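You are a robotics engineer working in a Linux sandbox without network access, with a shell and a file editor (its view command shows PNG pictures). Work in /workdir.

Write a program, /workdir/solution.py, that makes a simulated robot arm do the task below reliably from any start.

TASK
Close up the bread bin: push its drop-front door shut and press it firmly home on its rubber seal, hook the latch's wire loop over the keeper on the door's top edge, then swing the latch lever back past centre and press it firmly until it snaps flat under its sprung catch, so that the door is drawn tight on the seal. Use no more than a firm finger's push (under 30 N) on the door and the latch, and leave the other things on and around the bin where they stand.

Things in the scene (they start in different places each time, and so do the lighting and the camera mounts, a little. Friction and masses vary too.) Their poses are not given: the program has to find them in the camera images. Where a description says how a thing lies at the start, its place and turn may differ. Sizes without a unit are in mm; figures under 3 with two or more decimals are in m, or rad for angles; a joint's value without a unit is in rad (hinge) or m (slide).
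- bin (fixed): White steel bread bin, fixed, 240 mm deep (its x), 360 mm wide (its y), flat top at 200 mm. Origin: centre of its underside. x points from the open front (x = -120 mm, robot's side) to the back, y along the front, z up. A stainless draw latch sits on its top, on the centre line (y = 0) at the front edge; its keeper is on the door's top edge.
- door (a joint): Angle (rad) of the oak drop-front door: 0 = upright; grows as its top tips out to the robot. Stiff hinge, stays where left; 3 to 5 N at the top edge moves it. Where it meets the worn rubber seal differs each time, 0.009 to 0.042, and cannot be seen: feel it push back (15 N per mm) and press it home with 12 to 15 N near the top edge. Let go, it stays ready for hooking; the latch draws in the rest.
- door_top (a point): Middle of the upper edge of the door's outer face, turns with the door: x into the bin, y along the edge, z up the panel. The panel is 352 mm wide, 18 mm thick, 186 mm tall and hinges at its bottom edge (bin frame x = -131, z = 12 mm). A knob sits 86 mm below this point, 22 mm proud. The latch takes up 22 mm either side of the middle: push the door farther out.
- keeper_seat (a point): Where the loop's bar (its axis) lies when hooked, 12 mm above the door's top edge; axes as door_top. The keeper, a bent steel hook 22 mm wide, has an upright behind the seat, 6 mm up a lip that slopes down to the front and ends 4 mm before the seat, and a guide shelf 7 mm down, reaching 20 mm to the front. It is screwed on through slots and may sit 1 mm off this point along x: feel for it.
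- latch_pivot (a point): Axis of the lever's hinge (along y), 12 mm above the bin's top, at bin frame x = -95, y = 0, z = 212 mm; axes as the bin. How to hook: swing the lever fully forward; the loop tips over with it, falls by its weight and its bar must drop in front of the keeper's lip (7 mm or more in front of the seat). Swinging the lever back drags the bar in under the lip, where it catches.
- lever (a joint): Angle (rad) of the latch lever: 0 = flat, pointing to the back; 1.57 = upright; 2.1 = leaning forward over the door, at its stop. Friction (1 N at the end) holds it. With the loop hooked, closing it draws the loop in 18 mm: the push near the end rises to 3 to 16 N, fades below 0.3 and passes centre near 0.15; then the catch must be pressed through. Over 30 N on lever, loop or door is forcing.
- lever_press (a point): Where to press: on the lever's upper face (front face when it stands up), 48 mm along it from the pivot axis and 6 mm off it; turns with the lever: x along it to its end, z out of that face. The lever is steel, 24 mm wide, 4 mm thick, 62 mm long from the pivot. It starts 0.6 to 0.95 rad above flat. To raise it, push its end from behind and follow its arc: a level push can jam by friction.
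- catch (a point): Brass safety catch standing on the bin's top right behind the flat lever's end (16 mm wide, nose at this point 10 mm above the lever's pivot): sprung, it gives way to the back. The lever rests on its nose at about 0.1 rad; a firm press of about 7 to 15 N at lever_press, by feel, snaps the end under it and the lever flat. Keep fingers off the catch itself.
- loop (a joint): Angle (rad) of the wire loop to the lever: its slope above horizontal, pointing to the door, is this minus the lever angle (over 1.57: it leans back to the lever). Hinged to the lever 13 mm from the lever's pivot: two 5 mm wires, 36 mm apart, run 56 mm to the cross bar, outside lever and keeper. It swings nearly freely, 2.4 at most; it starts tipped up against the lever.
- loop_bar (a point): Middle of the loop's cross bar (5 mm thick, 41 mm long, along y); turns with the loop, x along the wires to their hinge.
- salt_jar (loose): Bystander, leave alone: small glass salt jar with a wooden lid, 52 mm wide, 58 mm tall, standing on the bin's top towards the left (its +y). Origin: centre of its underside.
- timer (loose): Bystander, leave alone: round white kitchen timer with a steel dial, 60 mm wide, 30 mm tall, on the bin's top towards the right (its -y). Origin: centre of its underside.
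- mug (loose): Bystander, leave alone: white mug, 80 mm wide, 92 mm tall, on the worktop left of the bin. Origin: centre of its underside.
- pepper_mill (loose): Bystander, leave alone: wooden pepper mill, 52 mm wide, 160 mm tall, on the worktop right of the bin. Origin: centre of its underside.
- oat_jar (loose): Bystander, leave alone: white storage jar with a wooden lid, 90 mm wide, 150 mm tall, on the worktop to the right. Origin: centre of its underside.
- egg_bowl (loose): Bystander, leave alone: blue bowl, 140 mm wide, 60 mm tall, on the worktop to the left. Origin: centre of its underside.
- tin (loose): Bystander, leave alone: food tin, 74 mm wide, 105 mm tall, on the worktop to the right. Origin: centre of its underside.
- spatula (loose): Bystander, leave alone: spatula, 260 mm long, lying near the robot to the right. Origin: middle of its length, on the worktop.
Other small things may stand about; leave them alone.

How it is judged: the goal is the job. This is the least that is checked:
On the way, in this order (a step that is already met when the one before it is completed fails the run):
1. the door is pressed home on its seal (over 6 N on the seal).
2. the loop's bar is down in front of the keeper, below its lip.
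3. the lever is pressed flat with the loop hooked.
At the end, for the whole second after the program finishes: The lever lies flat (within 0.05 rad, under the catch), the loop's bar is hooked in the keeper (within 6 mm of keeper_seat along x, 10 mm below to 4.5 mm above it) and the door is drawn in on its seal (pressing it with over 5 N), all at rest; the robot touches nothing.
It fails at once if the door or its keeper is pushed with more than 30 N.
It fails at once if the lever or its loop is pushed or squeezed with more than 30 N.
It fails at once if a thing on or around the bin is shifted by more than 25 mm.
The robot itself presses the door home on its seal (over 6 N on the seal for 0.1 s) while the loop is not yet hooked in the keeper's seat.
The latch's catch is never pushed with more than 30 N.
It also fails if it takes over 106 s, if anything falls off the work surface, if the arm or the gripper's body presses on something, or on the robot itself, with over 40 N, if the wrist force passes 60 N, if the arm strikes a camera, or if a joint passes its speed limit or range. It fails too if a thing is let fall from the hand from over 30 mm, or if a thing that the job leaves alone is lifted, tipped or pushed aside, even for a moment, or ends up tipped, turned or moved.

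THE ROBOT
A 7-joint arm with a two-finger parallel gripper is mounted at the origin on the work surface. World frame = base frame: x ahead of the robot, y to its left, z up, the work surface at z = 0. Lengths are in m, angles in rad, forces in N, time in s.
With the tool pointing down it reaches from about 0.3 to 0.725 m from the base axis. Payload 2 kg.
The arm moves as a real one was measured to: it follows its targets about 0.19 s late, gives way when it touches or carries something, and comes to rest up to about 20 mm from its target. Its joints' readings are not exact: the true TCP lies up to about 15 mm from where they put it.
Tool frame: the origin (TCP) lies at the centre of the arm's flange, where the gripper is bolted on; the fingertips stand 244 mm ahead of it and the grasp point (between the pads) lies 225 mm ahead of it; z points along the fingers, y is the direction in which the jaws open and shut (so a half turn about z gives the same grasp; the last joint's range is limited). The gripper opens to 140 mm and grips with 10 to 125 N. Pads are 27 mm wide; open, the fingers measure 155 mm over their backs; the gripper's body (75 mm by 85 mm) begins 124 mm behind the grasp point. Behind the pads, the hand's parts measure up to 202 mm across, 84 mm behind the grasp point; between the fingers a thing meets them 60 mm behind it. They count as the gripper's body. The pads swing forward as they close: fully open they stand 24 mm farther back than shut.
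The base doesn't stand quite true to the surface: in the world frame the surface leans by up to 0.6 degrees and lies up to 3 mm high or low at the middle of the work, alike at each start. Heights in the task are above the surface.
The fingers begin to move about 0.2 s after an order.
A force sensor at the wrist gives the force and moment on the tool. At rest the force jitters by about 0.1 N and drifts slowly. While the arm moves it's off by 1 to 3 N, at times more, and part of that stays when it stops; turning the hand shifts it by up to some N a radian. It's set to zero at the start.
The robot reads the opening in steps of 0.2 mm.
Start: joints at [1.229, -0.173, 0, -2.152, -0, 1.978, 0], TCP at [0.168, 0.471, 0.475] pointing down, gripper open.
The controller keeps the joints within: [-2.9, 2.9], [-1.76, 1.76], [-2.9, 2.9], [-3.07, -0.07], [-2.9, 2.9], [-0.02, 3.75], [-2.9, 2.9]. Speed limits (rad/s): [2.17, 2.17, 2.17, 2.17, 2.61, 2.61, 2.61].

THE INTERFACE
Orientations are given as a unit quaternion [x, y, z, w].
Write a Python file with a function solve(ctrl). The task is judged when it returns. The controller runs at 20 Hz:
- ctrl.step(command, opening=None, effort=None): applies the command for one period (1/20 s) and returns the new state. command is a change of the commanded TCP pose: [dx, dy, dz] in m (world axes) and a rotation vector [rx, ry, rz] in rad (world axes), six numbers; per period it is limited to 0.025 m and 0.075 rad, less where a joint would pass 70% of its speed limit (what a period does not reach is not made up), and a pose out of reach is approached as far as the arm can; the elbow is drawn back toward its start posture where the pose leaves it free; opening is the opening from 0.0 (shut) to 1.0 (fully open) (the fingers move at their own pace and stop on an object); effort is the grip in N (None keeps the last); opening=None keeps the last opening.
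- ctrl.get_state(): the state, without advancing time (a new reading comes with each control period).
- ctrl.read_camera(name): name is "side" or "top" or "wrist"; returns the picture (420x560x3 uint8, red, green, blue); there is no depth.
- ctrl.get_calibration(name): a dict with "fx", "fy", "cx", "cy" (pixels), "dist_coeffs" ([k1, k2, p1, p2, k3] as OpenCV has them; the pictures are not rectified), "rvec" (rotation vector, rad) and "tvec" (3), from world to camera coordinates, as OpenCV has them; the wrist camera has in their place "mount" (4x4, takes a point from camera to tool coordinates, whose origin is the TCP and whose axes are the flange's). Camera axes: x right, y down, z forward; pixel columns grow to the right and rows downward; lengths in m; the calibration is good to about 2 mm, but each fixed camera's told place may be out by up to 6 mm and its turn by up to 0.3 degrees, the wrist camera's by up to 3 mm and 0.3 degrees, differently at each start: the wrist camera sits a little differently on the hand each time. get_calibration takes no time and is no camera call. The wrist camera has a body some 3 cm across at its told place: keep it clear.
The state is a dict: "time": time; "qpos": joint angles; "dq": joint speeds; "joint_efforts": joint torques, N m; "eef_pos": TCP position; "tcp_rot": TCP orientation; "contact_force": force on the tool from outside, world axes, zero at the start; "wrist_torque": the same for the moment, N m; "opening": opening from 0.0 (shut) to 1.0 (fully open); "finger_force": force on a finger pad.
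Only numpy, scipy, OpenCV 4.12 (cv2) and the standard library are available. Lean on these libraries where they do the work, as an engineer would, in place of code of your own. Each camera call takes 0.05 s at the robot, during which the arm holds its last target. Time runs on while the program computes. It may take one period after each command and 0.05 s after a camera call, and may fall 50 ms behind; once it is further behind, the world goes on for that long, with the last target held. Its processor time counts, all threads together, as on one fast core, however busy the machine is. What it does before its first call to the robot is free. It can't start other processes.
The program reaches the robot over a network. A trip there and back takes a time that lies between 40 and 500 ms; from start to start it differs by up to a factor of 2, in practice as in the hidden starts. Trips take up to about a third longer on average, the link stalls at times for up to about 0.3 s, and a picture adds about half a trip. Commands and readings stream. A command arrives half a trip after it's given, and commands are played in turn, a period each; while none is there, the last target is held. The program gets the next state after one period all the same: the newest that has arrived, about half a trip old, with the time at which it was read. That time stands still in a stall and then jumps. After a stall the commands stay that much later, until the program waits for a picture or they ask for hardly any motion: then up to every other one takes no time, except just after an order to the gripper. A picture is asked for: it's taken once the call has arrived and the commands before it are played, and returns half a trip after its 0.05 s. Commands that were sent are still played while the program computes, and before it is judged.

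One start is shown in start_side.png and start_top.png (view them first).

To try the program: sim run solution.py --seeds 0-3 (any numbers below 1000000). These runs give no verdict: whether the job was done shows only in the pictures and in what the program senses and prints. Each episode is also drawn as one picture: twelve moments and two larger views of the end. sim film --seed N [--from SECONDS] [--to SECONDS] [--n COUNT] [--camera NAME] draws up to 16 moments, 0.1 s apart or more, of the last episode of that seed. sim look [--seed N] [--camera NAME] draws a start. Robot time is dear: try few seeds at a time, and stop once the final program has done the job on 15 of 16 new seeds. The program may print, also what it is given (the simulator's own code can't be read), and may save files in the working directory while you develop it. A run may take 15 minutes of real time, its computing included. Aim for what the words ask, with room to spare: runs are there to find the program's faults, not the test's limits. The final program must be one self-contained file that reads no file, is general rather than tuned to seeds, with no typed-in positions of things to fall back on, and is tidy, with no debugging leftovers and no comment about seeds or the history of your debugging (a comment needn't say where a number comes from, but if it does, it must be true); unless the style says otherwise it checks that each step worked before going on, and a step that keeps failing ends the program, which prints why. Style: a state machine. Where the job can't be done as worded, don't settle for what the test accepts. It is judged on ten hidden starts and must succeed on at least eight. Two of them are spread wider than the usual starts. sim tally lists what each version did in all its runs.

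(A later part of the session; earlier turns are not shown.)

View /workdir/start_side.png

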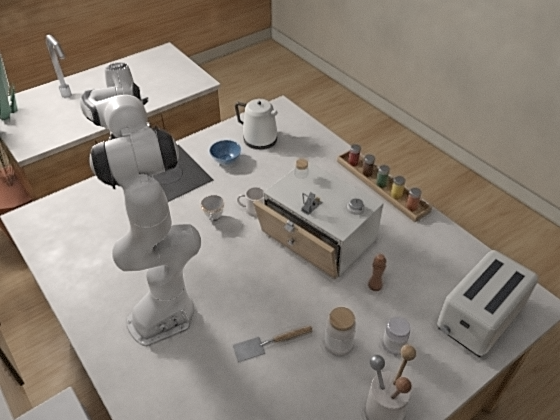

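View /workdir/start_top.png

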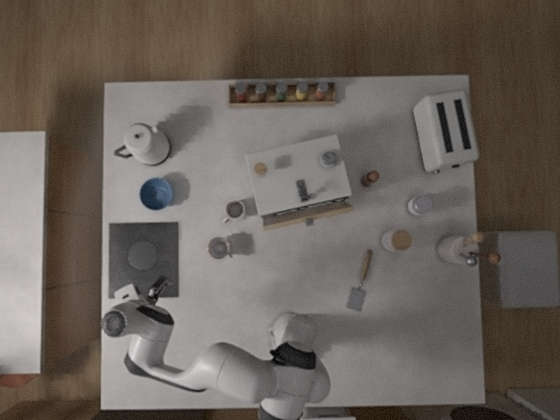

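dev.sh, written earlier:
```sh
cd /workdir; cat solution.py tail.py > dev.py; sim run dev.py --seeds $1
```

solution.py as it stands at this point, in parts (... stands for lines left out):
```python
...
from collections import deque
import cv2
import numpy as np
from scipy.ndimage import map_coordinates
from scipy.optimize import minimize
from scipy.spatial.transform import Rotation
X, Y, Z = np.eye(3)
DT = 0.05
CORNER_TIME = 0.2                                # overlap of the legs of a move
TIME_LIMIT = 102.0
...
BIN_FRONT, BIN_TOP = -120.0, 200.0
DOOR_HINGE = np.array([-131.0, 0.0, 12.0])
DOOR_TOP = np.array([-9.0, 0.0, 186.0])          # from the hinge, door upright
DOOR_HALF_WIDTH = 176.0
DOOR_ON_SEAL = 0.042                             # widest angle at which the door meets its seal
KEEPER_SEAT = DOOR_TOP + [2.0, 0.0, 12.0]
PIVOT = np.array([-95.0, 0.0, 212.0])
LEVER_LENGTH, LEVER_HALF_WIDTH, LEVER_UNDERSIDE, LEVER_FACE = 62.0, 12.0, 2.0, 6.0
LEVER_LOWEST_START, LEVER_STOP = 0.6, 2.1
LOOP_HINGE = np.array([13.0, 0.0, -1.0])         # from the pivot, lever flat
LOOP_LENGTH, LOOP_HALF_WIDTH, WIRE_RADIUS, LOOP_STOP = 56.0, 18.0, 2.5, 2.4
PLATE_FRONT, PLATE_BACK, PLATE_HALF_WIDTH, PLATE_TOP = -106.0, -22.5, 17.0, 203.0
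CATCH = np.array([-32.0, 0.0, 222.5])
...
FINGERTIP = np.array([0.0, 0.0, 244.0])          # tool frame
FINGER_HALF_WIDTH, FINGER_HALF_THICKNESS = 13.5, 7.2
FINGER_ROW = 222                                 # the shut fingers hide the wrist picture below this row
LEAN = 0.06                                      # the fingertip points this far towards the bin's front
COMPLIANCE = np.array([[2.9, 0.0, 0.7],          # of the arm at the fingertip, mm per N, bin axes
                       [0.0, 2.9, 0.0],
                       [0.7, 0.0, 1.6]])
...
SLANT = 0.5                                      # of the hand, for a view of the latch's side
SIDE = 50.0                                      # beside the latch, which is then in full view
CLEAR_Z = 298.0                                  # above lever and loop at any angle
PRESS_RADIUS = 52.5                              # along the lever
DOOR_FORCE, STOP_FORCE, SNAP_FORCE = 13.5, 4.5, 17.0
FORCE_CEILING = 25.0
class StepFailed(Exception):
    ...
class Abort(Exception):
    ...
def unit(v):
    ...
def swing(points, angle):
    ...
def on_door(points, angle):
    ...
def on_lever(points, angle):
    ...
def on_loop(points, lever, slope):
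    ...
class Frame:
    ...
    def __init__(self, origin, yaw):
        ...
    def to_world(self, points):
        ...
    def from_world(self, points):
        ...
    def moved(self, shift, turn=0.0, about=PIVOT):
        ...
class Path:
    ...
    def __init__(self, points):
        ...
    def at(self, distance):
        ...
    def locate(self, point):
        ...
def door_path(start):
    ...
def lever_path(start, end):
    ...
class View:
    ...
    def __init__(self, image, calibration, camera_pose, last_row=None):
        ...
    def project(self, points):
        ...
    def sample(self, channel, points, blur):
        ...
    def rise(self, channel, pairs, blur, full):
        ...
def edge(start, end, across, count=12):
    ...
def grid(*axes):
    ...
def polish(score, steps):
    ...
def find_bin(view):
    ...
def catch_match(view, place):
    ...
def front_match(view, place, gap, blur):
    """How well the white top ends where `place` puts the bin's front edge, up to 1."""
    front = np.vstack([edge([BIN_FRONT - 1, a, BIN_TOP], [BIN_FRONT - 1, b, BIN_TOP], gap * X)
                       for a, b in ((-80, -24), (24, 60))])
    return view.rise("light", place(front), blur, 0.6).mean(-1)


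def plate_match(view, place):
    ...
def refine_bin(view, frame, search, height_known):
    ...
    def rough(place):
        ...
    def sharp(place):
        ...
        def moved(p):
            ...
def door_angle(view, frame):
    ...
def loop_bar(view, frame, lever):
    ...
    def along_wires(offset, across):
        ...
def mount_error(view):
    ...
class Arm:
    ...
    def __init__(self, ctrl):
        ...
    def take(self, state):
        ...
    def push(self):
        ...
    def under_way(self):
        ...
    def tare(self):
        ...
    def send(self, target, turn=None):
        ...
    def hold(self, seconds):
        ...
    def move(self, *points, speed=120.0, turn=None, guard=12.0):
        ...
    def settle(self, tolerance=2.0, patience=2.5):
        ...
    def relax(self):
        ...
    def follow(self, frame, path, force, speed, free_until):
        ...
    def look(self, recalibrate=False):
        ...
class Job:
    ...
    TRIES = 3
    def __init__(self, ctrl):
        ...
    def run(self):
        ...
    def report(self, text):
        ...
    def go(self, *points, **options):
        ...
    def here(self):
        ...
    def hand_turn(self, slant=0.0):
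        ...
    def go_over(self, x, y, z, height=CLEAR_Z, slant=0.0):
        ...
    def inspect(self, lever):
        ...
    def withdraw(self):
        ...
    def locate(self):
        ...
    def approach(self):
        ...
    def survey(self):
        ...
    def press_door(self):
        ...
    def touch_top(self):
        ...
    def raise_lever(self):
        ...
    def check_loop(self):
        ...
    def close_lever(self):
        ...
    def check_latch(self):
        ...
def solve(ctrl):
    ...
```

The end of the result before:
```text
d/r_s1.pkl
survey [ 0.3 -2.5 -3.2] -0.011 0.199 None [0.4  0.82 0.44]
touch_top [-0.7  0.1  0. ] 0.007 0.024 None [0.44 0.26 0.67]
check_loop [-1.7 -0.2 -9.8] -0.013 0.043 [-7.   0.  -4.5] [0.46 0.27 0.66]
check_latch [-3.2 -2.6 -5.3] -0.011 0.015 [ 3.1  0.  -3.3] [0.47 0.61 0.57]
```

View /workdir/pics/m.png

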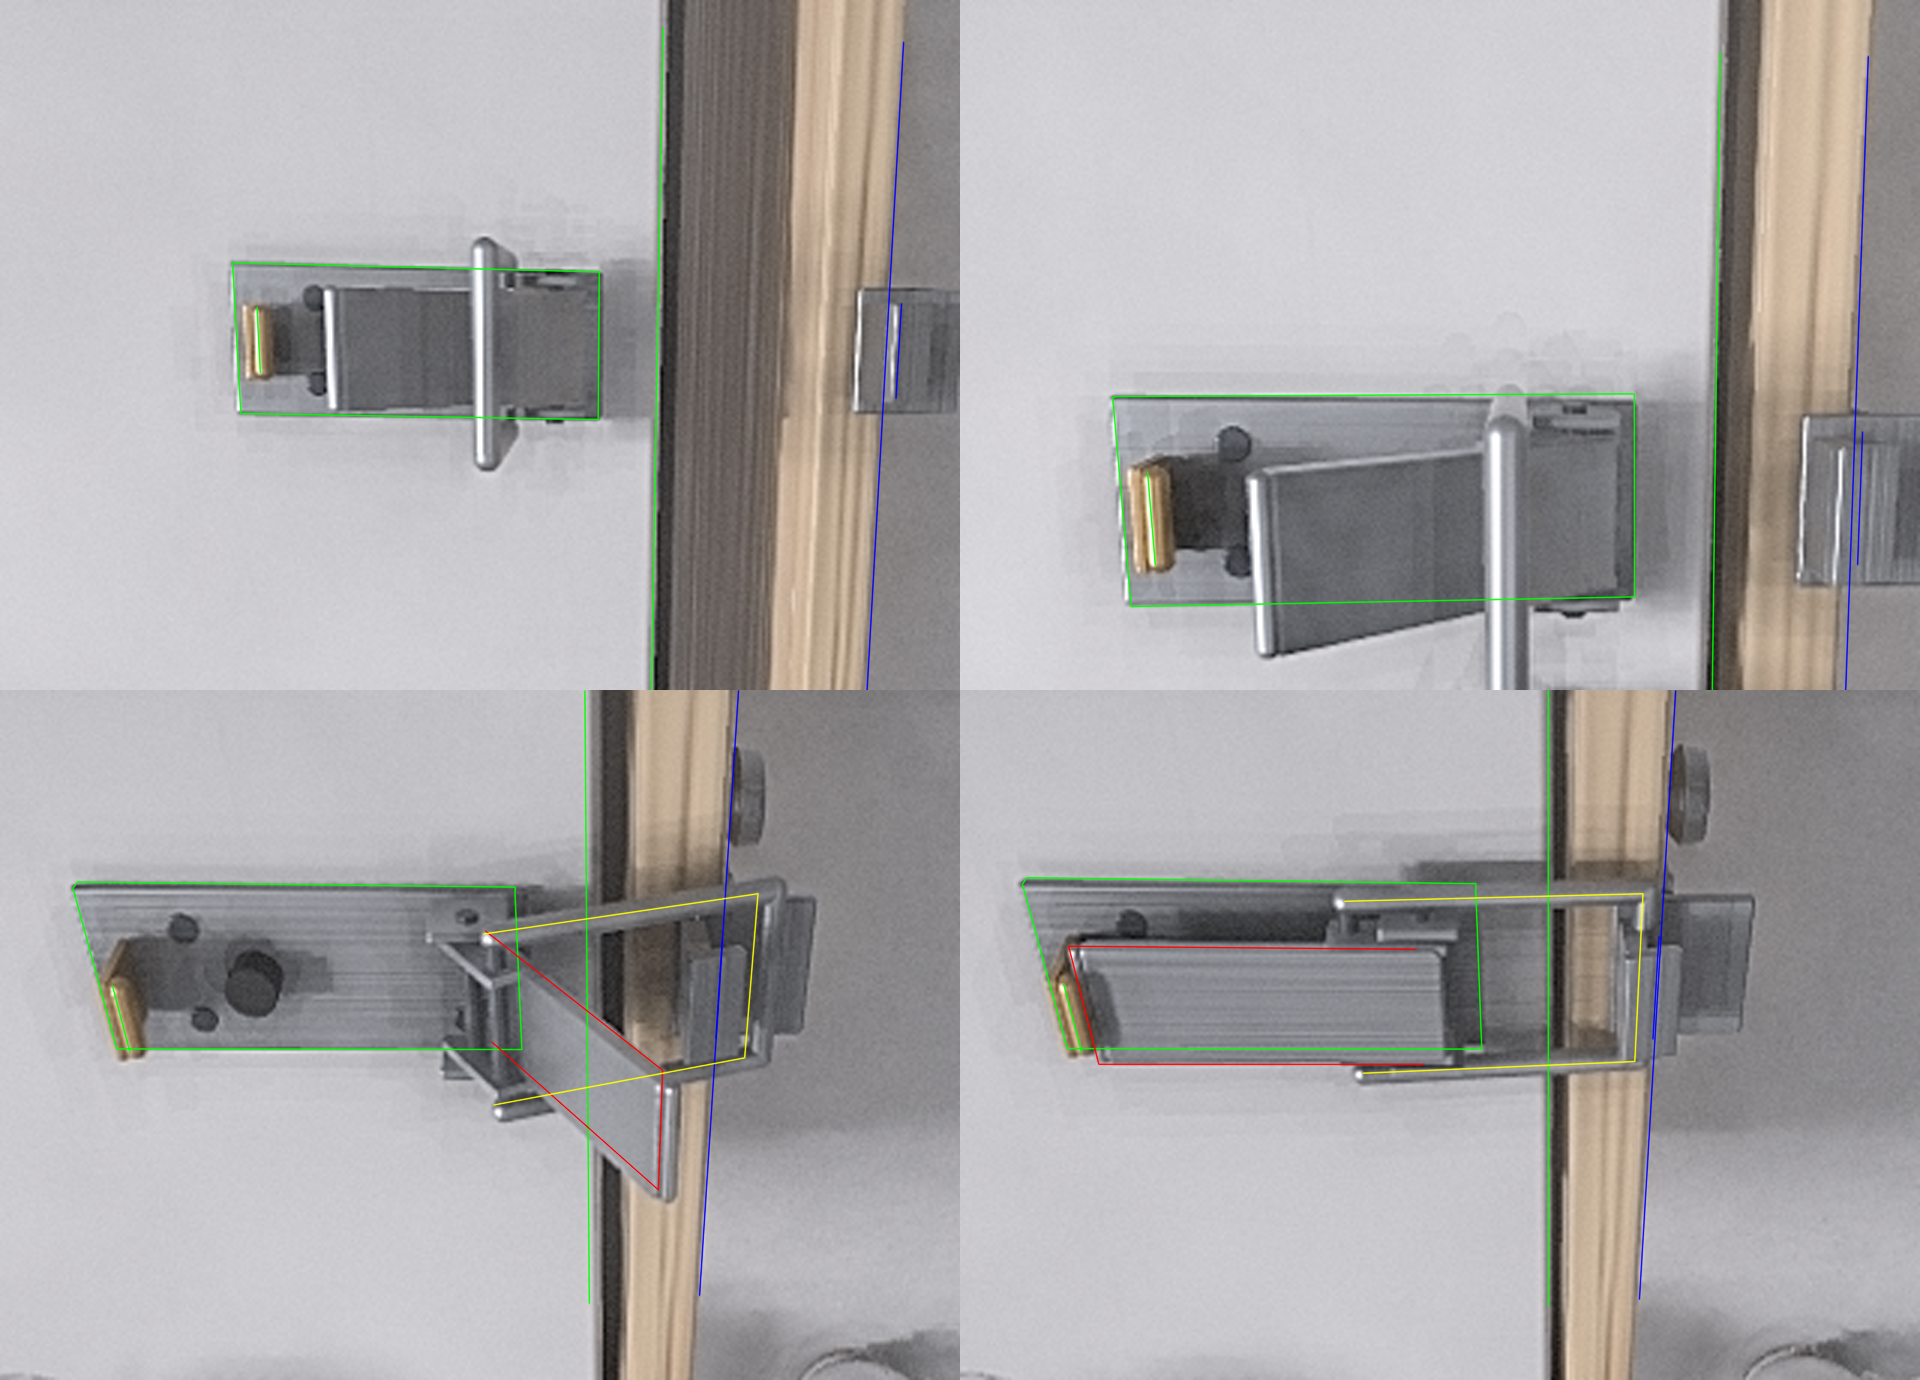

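```bash
cd /workdir; sed -i 's/edge(\[BIN_FRONT - 1, a, BIN_TOP\], \[BIN_FRONT - 1, b, BIN_TOP\]/edge([BIN_FRONT, a, BIN_TOP], [BIN_FRONT, b, BIN_TOP]/' solution.py; bash dev.sh 2,4,8,14,18,19; python3 ov.py $(ls -tr d/r_*)
```

View /workdir/pics/m.png

```text
seed 2: ran (53.28 s, 0.5 s of it while the program computed)
  peaks (forces smoothed over 0.04 s; joint_speed as a share of its limit): {'wrist_N': 16.63, 'joint_speed': 0.24}
  printed:
      0.0 s  bin at [694.  38.] mm, turned -0.23 rad
      5.5 s  bin at [686.  23.  13.] mm, -0.271 rad; door at 0.235 rad; lag 6
     14.4 s  door pressed with 12.7 N at 0.034 rad
     20.6 s  bin at [686.7  24.8  12.1] mm, -0.271 rad; door at 0.026 rad
     31.0 s  lever stopped -2.3 mm short, tip [-118.7, -0.7, 256.3]
     34.8 s  lever at 2.10 rad, door at 0.021 rad, bar -8.5 mm behind and -11.4 mm above the seat
     47.8 s  lever pressed with 16.4 N, tip [-48.5, -0.5, 217.4]
     51.8 s  lever at 0.00 rad, door at 0.007 rad, bar 1.9 mm behind and -6.2 mm above the seat
    DONE
    d/r_30001_5181.pkl
seed 4: ran (55.14 s, 0.53 s of it while the program computed)
  peaks (forces smoothed over 0.04 s; joint_speed as a share of its limit): {'wrist_N': 18.83, 'joint_speed': 0.24}
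  printed:
      0.0 s  bin at [685. -35.] mm, turned -0.26 rad
      6.1 s  bin at [690. -42.  13.] mm, -0.275 rad; door at 0.232 rad; lag 7
     15.1 s  door pressed with 12.8 N at 0.019 rad
     21.4 s  bin at [690.3 -39.8  12.5] mm, -0.270 rad; door at 0.005 rad
     32.1 s  lever stopped -2.5 mm short, tip [-118.8, -0.7, 256.1]
     36.0 s  lever at 2.10 rad, door at 0.007 rad, bar -12.9 mm behind and -8.0 mm above the seat
     49.4 s  lever pressed with 16.4 N, tip [-50.5, -0.0, 217.6]
     53.6 s  lever at 0.00 rad, door at 0.002 rad, bar 1.0 mm behind and -7.4 mm above the seat
    DONE
    d/r_53747_5364.pkl
seed 8: ran (52.07 s, 0.53 s of it while the program computed)
  peaks (forces smoothed over 0.04 s; joint_speed as a share of its limit): {'wrist_N': 16.44, 'joint_speed': 0.33}
  printed:
      0.0 s  bin at [634. 107.] mm, turned 0.16 rad
      4.6 s  bin at [635.  97.   6.] mm, 0.148 rad; door at 0.292 rad; lag 6
     14.1 s  door pressed with 12.7 N at 0.040 rad
     19.6 s  bin at [636.3  98.6  10.8] mm, 0.142 rad; door at 0.041 rad
     30.2 s  lever stopped -2.7 mm short, tip [-118.8, -0.3, 255.6]
     33.9 s  lever at 2.10 rad, door at 0.033 rad, bar -11.6 mm behind and 6.3 mm above the seat
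     46.6 s  lever pressed with 16.4 N, tip [-48.3, -0.2, 217.7]
     50.6 s  lever at 0.00 rad, door at 0.008 rad, bar 1.9 mm behind and -5.1 mm above the seat
    DONE
    d/r_17619_5059.pkl
seed 14: ran (55.8 s, 0.56 s of it while the program computed)
  peaks (forces smoothed over 0.04 s; joint_speed as a share of its limit): {'wrist_N': 16.68, 'joint_speed': 0.33}
  printed:
      0.0 s  bin at [ 618. -102.] mm, turned 0.22 rad
      5.4 s  bin at [ 619. -120.   14.] mm, 0.191 rad; door at 0.243 rad; lag 8
     14.8 s  door pressed with 12.8 N at 0.027 rad
     21.7 s  bin at [ 619.2 -122.2   11.8] mm, 0.181 rad; door at 0.026 rad
     33.0 s  lever stopped -1.9 mm short, tip [-117.7, 0.7, 255.4]
     37.0 s  lever at 2.10 rad, door at 0.024 rad, bar -10.2 mm behind and -6.3 mm above the seat
     50.1 s  lever pressed with 16.3 N, tip [-49.7, -1.9, 217.6]
     54.3 s  lever at 0.00 rad, door at 0.008 rad, bar 1.9 mm behind and -4.5 mm above the seat
    DONE
    d/r_30649_5429.pkl
seed 18: ran (54.59 s, 0.47 s of it while the program computed)
  peaks (forces smoothed over 0.04 s; joint_speed as a share of its limit): {'wrist_N': 16.69, 'joint_speed': 0.32}
  printed:
      0.0 s  bin at [716.  93.] mm, turned -0.26 rad
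      5.9 s  bin at [716.  82.  17.] mm, -0.277 rad; door at 0.297 rad; lag 7
     15.3 s  door pressed with 12.7 N at 0.027 rad
     22.1 s  bin at [719.1  91.1  12.4] mm, -0.275 rad; door at 0.018 rad
     32.1 s  lever stopped -3.0 mm short, tip [-119.2, -0.4, 255.7]
     36.0 s  lever at 2.10 rad, door at 0.023 rad, bar -13.3 mm behind and 4.2 mm above the seat
     49.0 s  lever pressed with 16.3 N, tip [-49.4, 0.1, 217.5]
     53.1 s  lever at 0.00 rad, door at 0.005 rad, bar 1.6 mm behind and -7.1 mm above the seat
    DONE
    d/r_53829_5311.pkl
seed 19: ran (51.71 s, 0.46 s of it while the program computed)
  peaks (forces smoothed over 0.04 s; joint_speed as a share of its limit): {'wrist_N': 16.45, 'joint_speed': 0.22}
  printed:
      0.0 s  bin at [583. 180.] mm, turned -0.26 rad
      4.3 s  bin at [582. 163.  12.] mm, -0.289 rad; door at 0.185 rad; lag 7
     12.9 s  door pressed with 12.6 N at 0.038 rad
     19.3 s  bin at [581.5 165.6  10. ] mm, -0.290 rad; door at 0.024 rad
     29.7 s  lever stopped -2.0 mm short, tip [-118.0, -2.3, 255.8]
     33.5 s  lever at 2.10 rad, door at 0.031 rad, bar -9.5 mm behind and -4.1 mm above the seat
     46.1 s  lever pressed with 16.3 N, tip [-50.8, 1.0, 217.4]
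     50.2 s  lever at 0.00 rad, door at 0.004 rad, bar 1.3 mm behind and -6.8 mm above the seat
    DONE
    d/r_38789_5023.pkl
seed 2 drawn, picture: /workdir/pics/film_13_2.png
seed 4 drawn, picture: /workdir/pics/film_13_4.png
seed 8 drawn, picture: /workdir/pics/film_13_8.png
seed 14 drawn, picture: /workdir/pics/film_13_14.png
seed 18 drawn, picture: /workdir/pics/film_13_18.png
seed 19 drawn, picture: /workdir/pics/film_13_19.png
6 run
d/r_s1.pkl
survey [-0.5 -2.7 -0.2] -0.012 0.191 None [0.4  0.83 0.61]
touch_top [-0.7 -0.5  0. ] -0.005 0.021 None [0.45 0.43 0.72]
check_loop [-2.8 -3.5 -5.2] -0.029 0.03 [-7.8  0.  -9.1] [0.46 0.29 0.62]
check_latch [-3.7 -3.8 -2.5] -0.013 0.009 [ 2.5  0.  -7.6] [0.46 0.63 0.61]
d/r_30649_5429.pkl
survey [-0.   1.9  2.5] 0.01 0.243 None [0.36 0.92 0.58]
touch_top [0. 0. 0.] 0.0 0.026 None [0.47 0.53 0.36]
check_loop [-4.8 -2.1 -3.2] 0.008 0.024 [-10.2   0.   -6.3] [0.39 0.58 0.34]
check_latch [-6.   0.7 -9.6] 0.01 0.008 [ 1.9  0.  -4.5] [0.36 0.81 0.43]
d/r_17619_5059.pkl
survey [-1.2 -2.  -4.5] 0.006 0.292 None [0.47 0.99 0.44]
touch_top [0. 0. 0.] 0.0 0.041 None [0.58 0.53 0.49]
check_loop [-3.4 -6.8 -1. ] 0.007 0.033 [-11.6   0.    6.3] [0.55 0.53 0.57]
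check_latch [-4.2 -3.7 -0.7] 0.006 0.008 [ 1.9  0.  -5.1] [0.56 0.87 0.53]
d/r_53747_5364.pkl
survey [ 0.1 -2.   0.6] -0.005 0.232 None [0.48 0.96 0.59]
touch_top [0. 0. 0.] 0.0 0.005 None [0.52 0.45 0.75]
check_loop [-2.9 -1.8 -2.3] -0.006 0.007 [-12.9   0.   -8. ] [0.52 0.66 0.56]
check_latch [-2.4 -0.7 -3.9] -0.005 0.002 [ 1.   0.  -7.4] [0.52 0.85 0.54]
d/r_30001_5181.pkl
survey [-0.4 -1.7  1.3] 0.0 0.235 None [0.47 0.95 0.67]
touch_top [0. 0. 0.] 0.0 0.026 None [0.55 0.54 0.71]
check_loop [-4.5 -4.5  1.2] -0.024 0.021 [ -8.5   0.  -11.4] [0.52 0.48 0.53]
check_latch [-3.1 -1.8 -1.1] 0.003 0.007 [ 1.9  0.  -6.2] [0.51 0.89 0.62]
d/r_38789_5023.pkl
survey [ 0.5 -2.2  1.9] 0.001 0.185 None [0.46 0.96 0.8 ]
touch_top [0. 0. 0.] 0.0 0.024 None [0.57 0.58 0.72]
check_loop [-1.8 -2.5 -2. ] -0.001 0.031 [-9.5  0.  -4.1] [0.52 0.65 0.45]
check_latch [-2.2 -1.7  0.1] -0.0 0.004 [ 1.3  0.  -6.8] [0.51 0.83 0.53]
d/r_53829_5311.pkl
survey [-3.  -9.5  4.1] -0.001 0.297 None [0.42 1.   0.72]
touch_top [0. 0. 0.] 0.0 0.018 None [0.58 0.52 0.58]
check_loop [-2.8 -6.4  3.6] 0.003 0.023 [-13.3   0.    4.2] [0.56 0.58 0.59]
check_latch [-1.9 -3.9  2.8] -0.004 0.005 [ 1.6  0.  -7.1] [0.54 0.83 0.46]
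```

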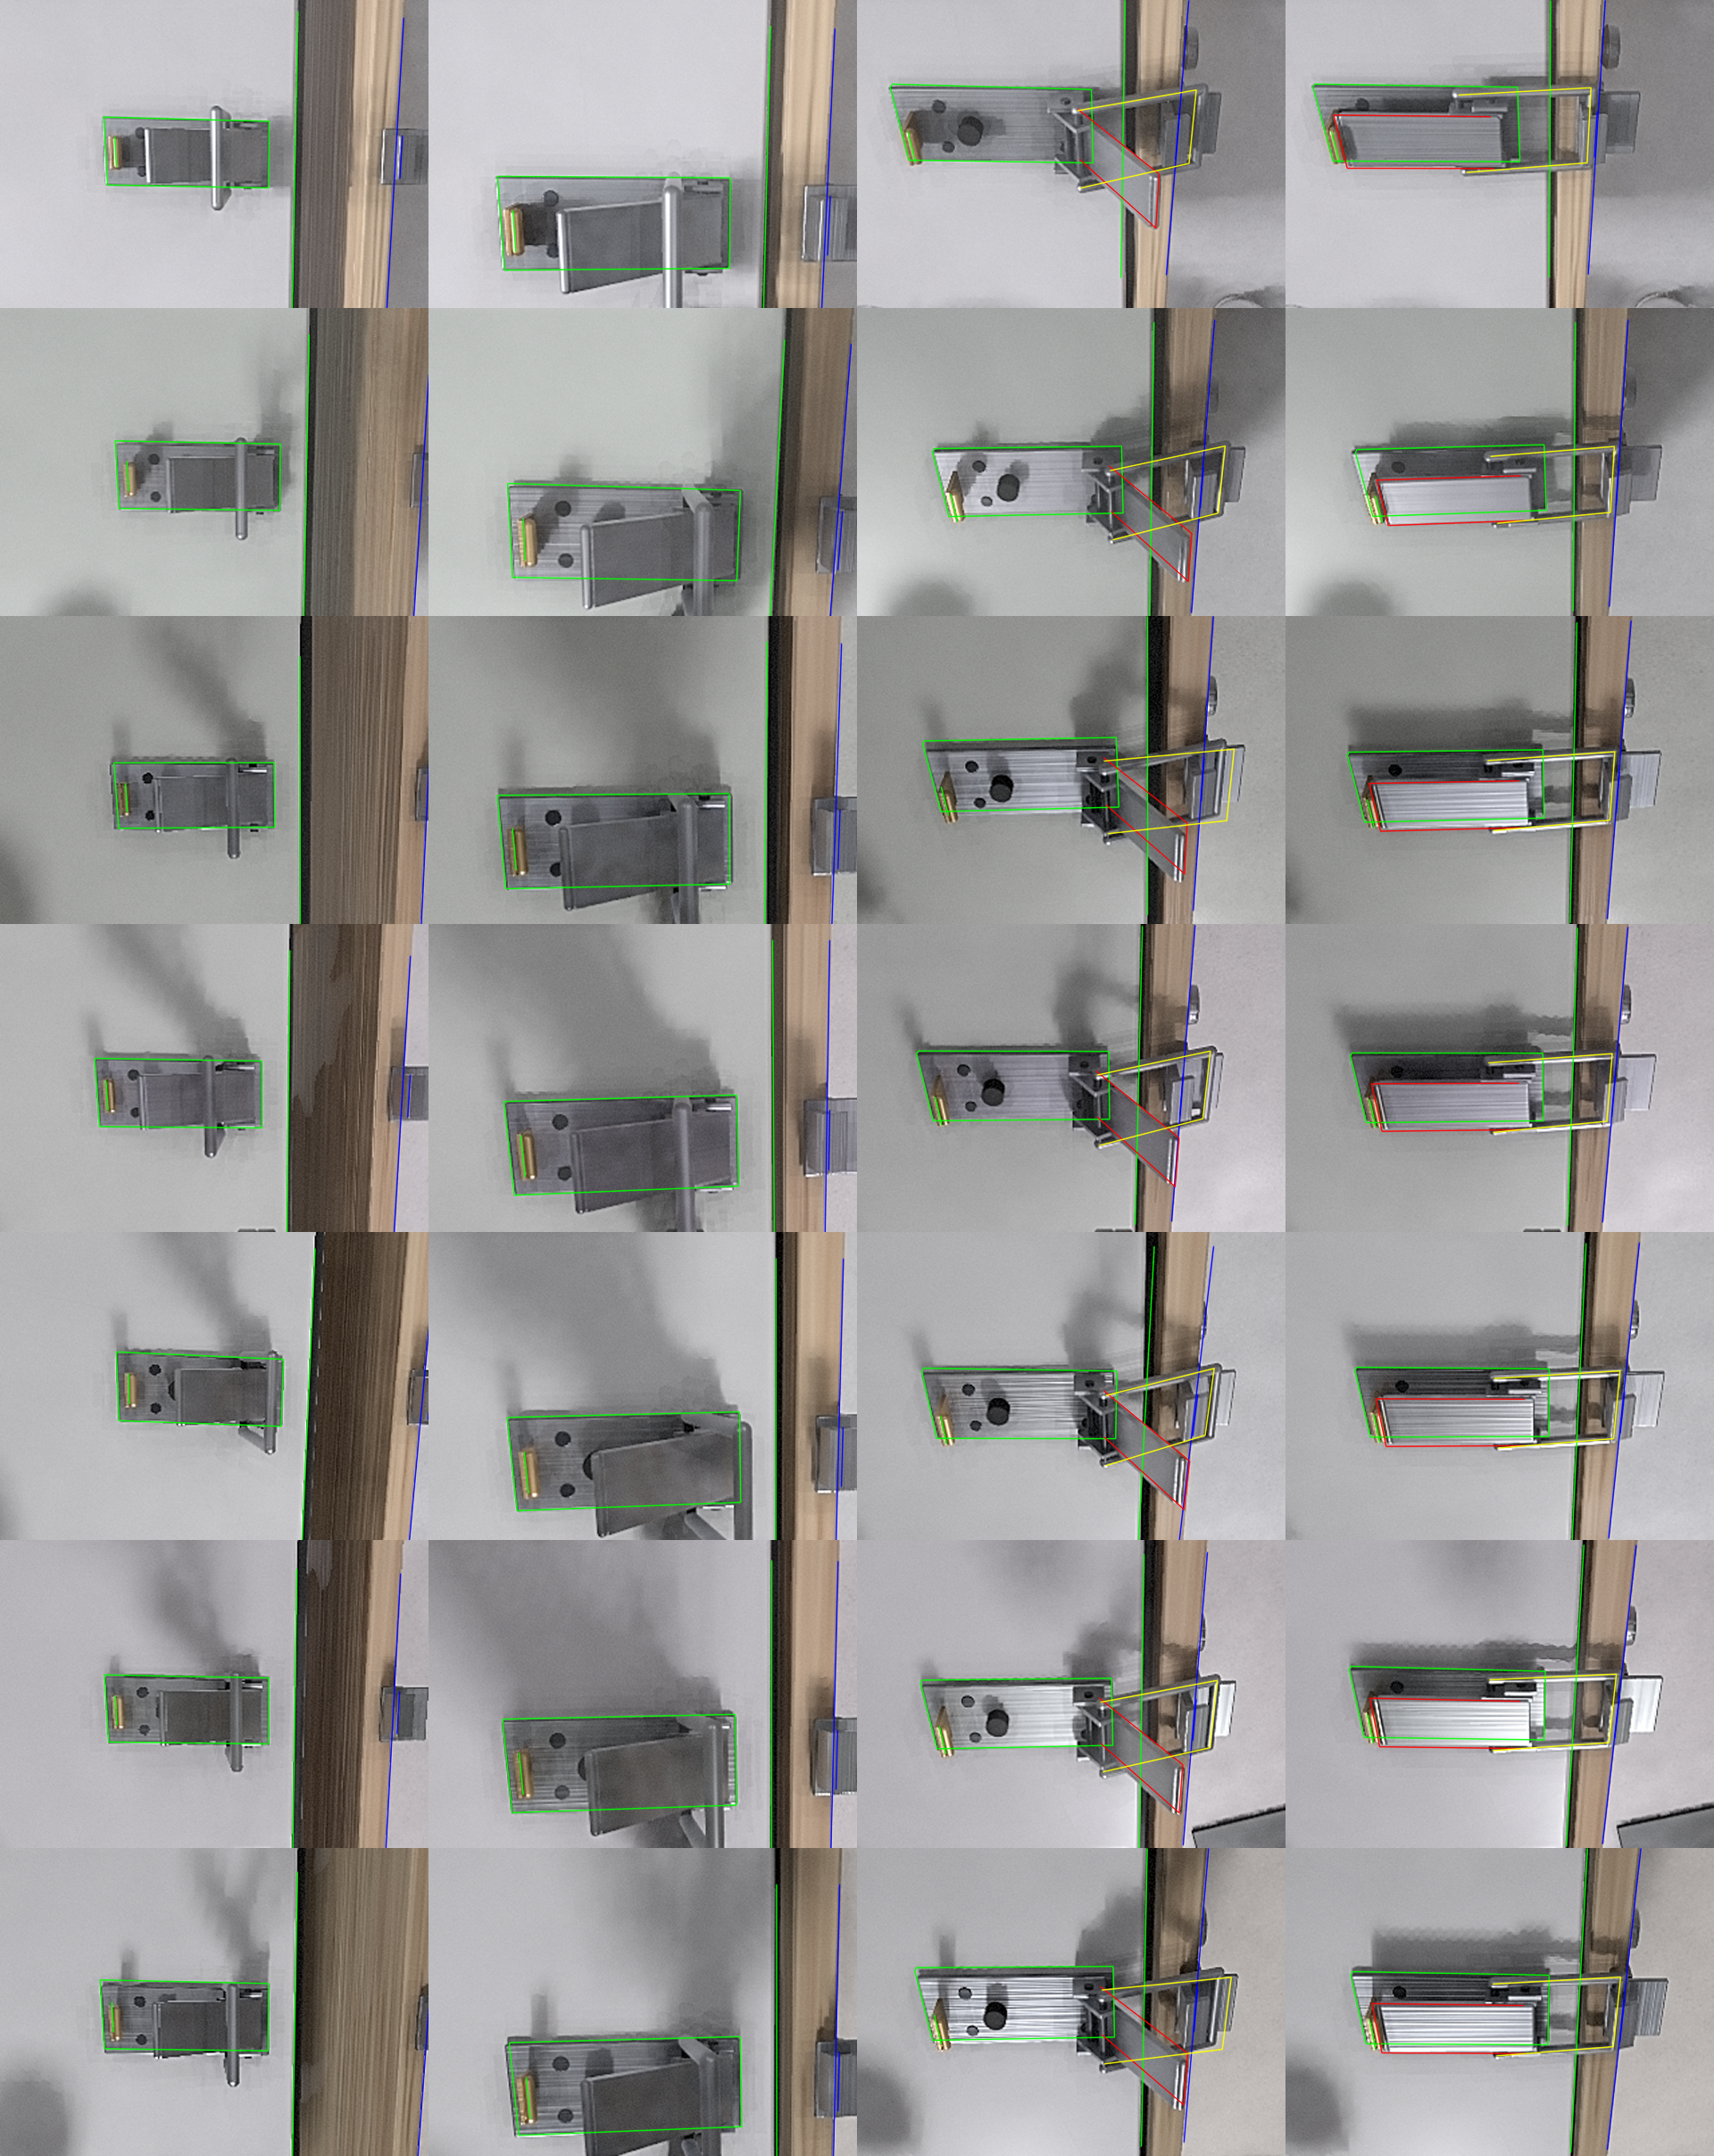

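```bash
cd /workdir; cat > tm.py <<'E'
import sys,pickle,numpy as np,cv2
from solution import *
rows=[]
for fn in sys.argv[1:]:
    o=pickle.load(open(fn,'rb')); w=o['cal']['wrist']; M=w['mount'].copy(); M[:3,3]*=1000; ims=[]; es=[]
    for s in o['shots'][:4]:
        v=View(s[0],w,M); e=mount_error(v); es.append(e[:2].tolist()); k=3
        im=cv2.resize(np.ascontiguousarray(s[0][205:290,210:300,::-1]),None,fx=k,fy=k,interpolation=cv2.INTER_CUBIC)
        P=np.array([[-13.5,-7.2,209],[-13.5,-7.2,244],[-13.5,7.2,244],[-13.5,7.2,209]])-e
        cv2.polylines(im,[(((v.project(P)-[210,205]+.5)*k-.5)*16).astype(np.int32)],False,(0,255,0),1,cv2.LINE_AA,4); ims.append(im)
    print(fn,es); rows.append(np.vstack(ims))
cv2.imwrite('pics/m.png',np.hstack(rows))
E
python3 tm.py $(ls -tr d/r_*)
```

View /workdir/pics/m.png

```text
d/r_s1.pkl [[-2.0, -1.5], [-1.75, -1.5], [-2.0, 1.0], [-2.0, -1.5]]
d/r_30649_5429.pkl [[-1.5, 1.25], [-6.0, -0.5], [-1.5, 1.25], [-1.5, 1.25]]
d/r_17619_5059.pkl [[-1.25, -0.25], [-1.25, -0.25], [-1.0, -0.25], [-1.25, -0.25]]
d/r_53747_5364.pkl [[1.0, 1.0], [1.0, 0.75], [0.75, 0.75], [0.75, 0.75]]
d/r_30001_5181.pkl [[-2.5, 1.25], [-2.5, 1.25], [-2.25, 1.25], [-2.25, 1.25]]
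d/r_38789_5023.pkl [[-0.75, -0.75], [-1.0, -1.0], [-0.5, -0.75], [-0.5, -0.75]]
d/r_53829_5311.pkl [[-2.5, 1.0], [3.0, 2.5], [-2.5, 1.0], [-2.5, 1.0]]
```

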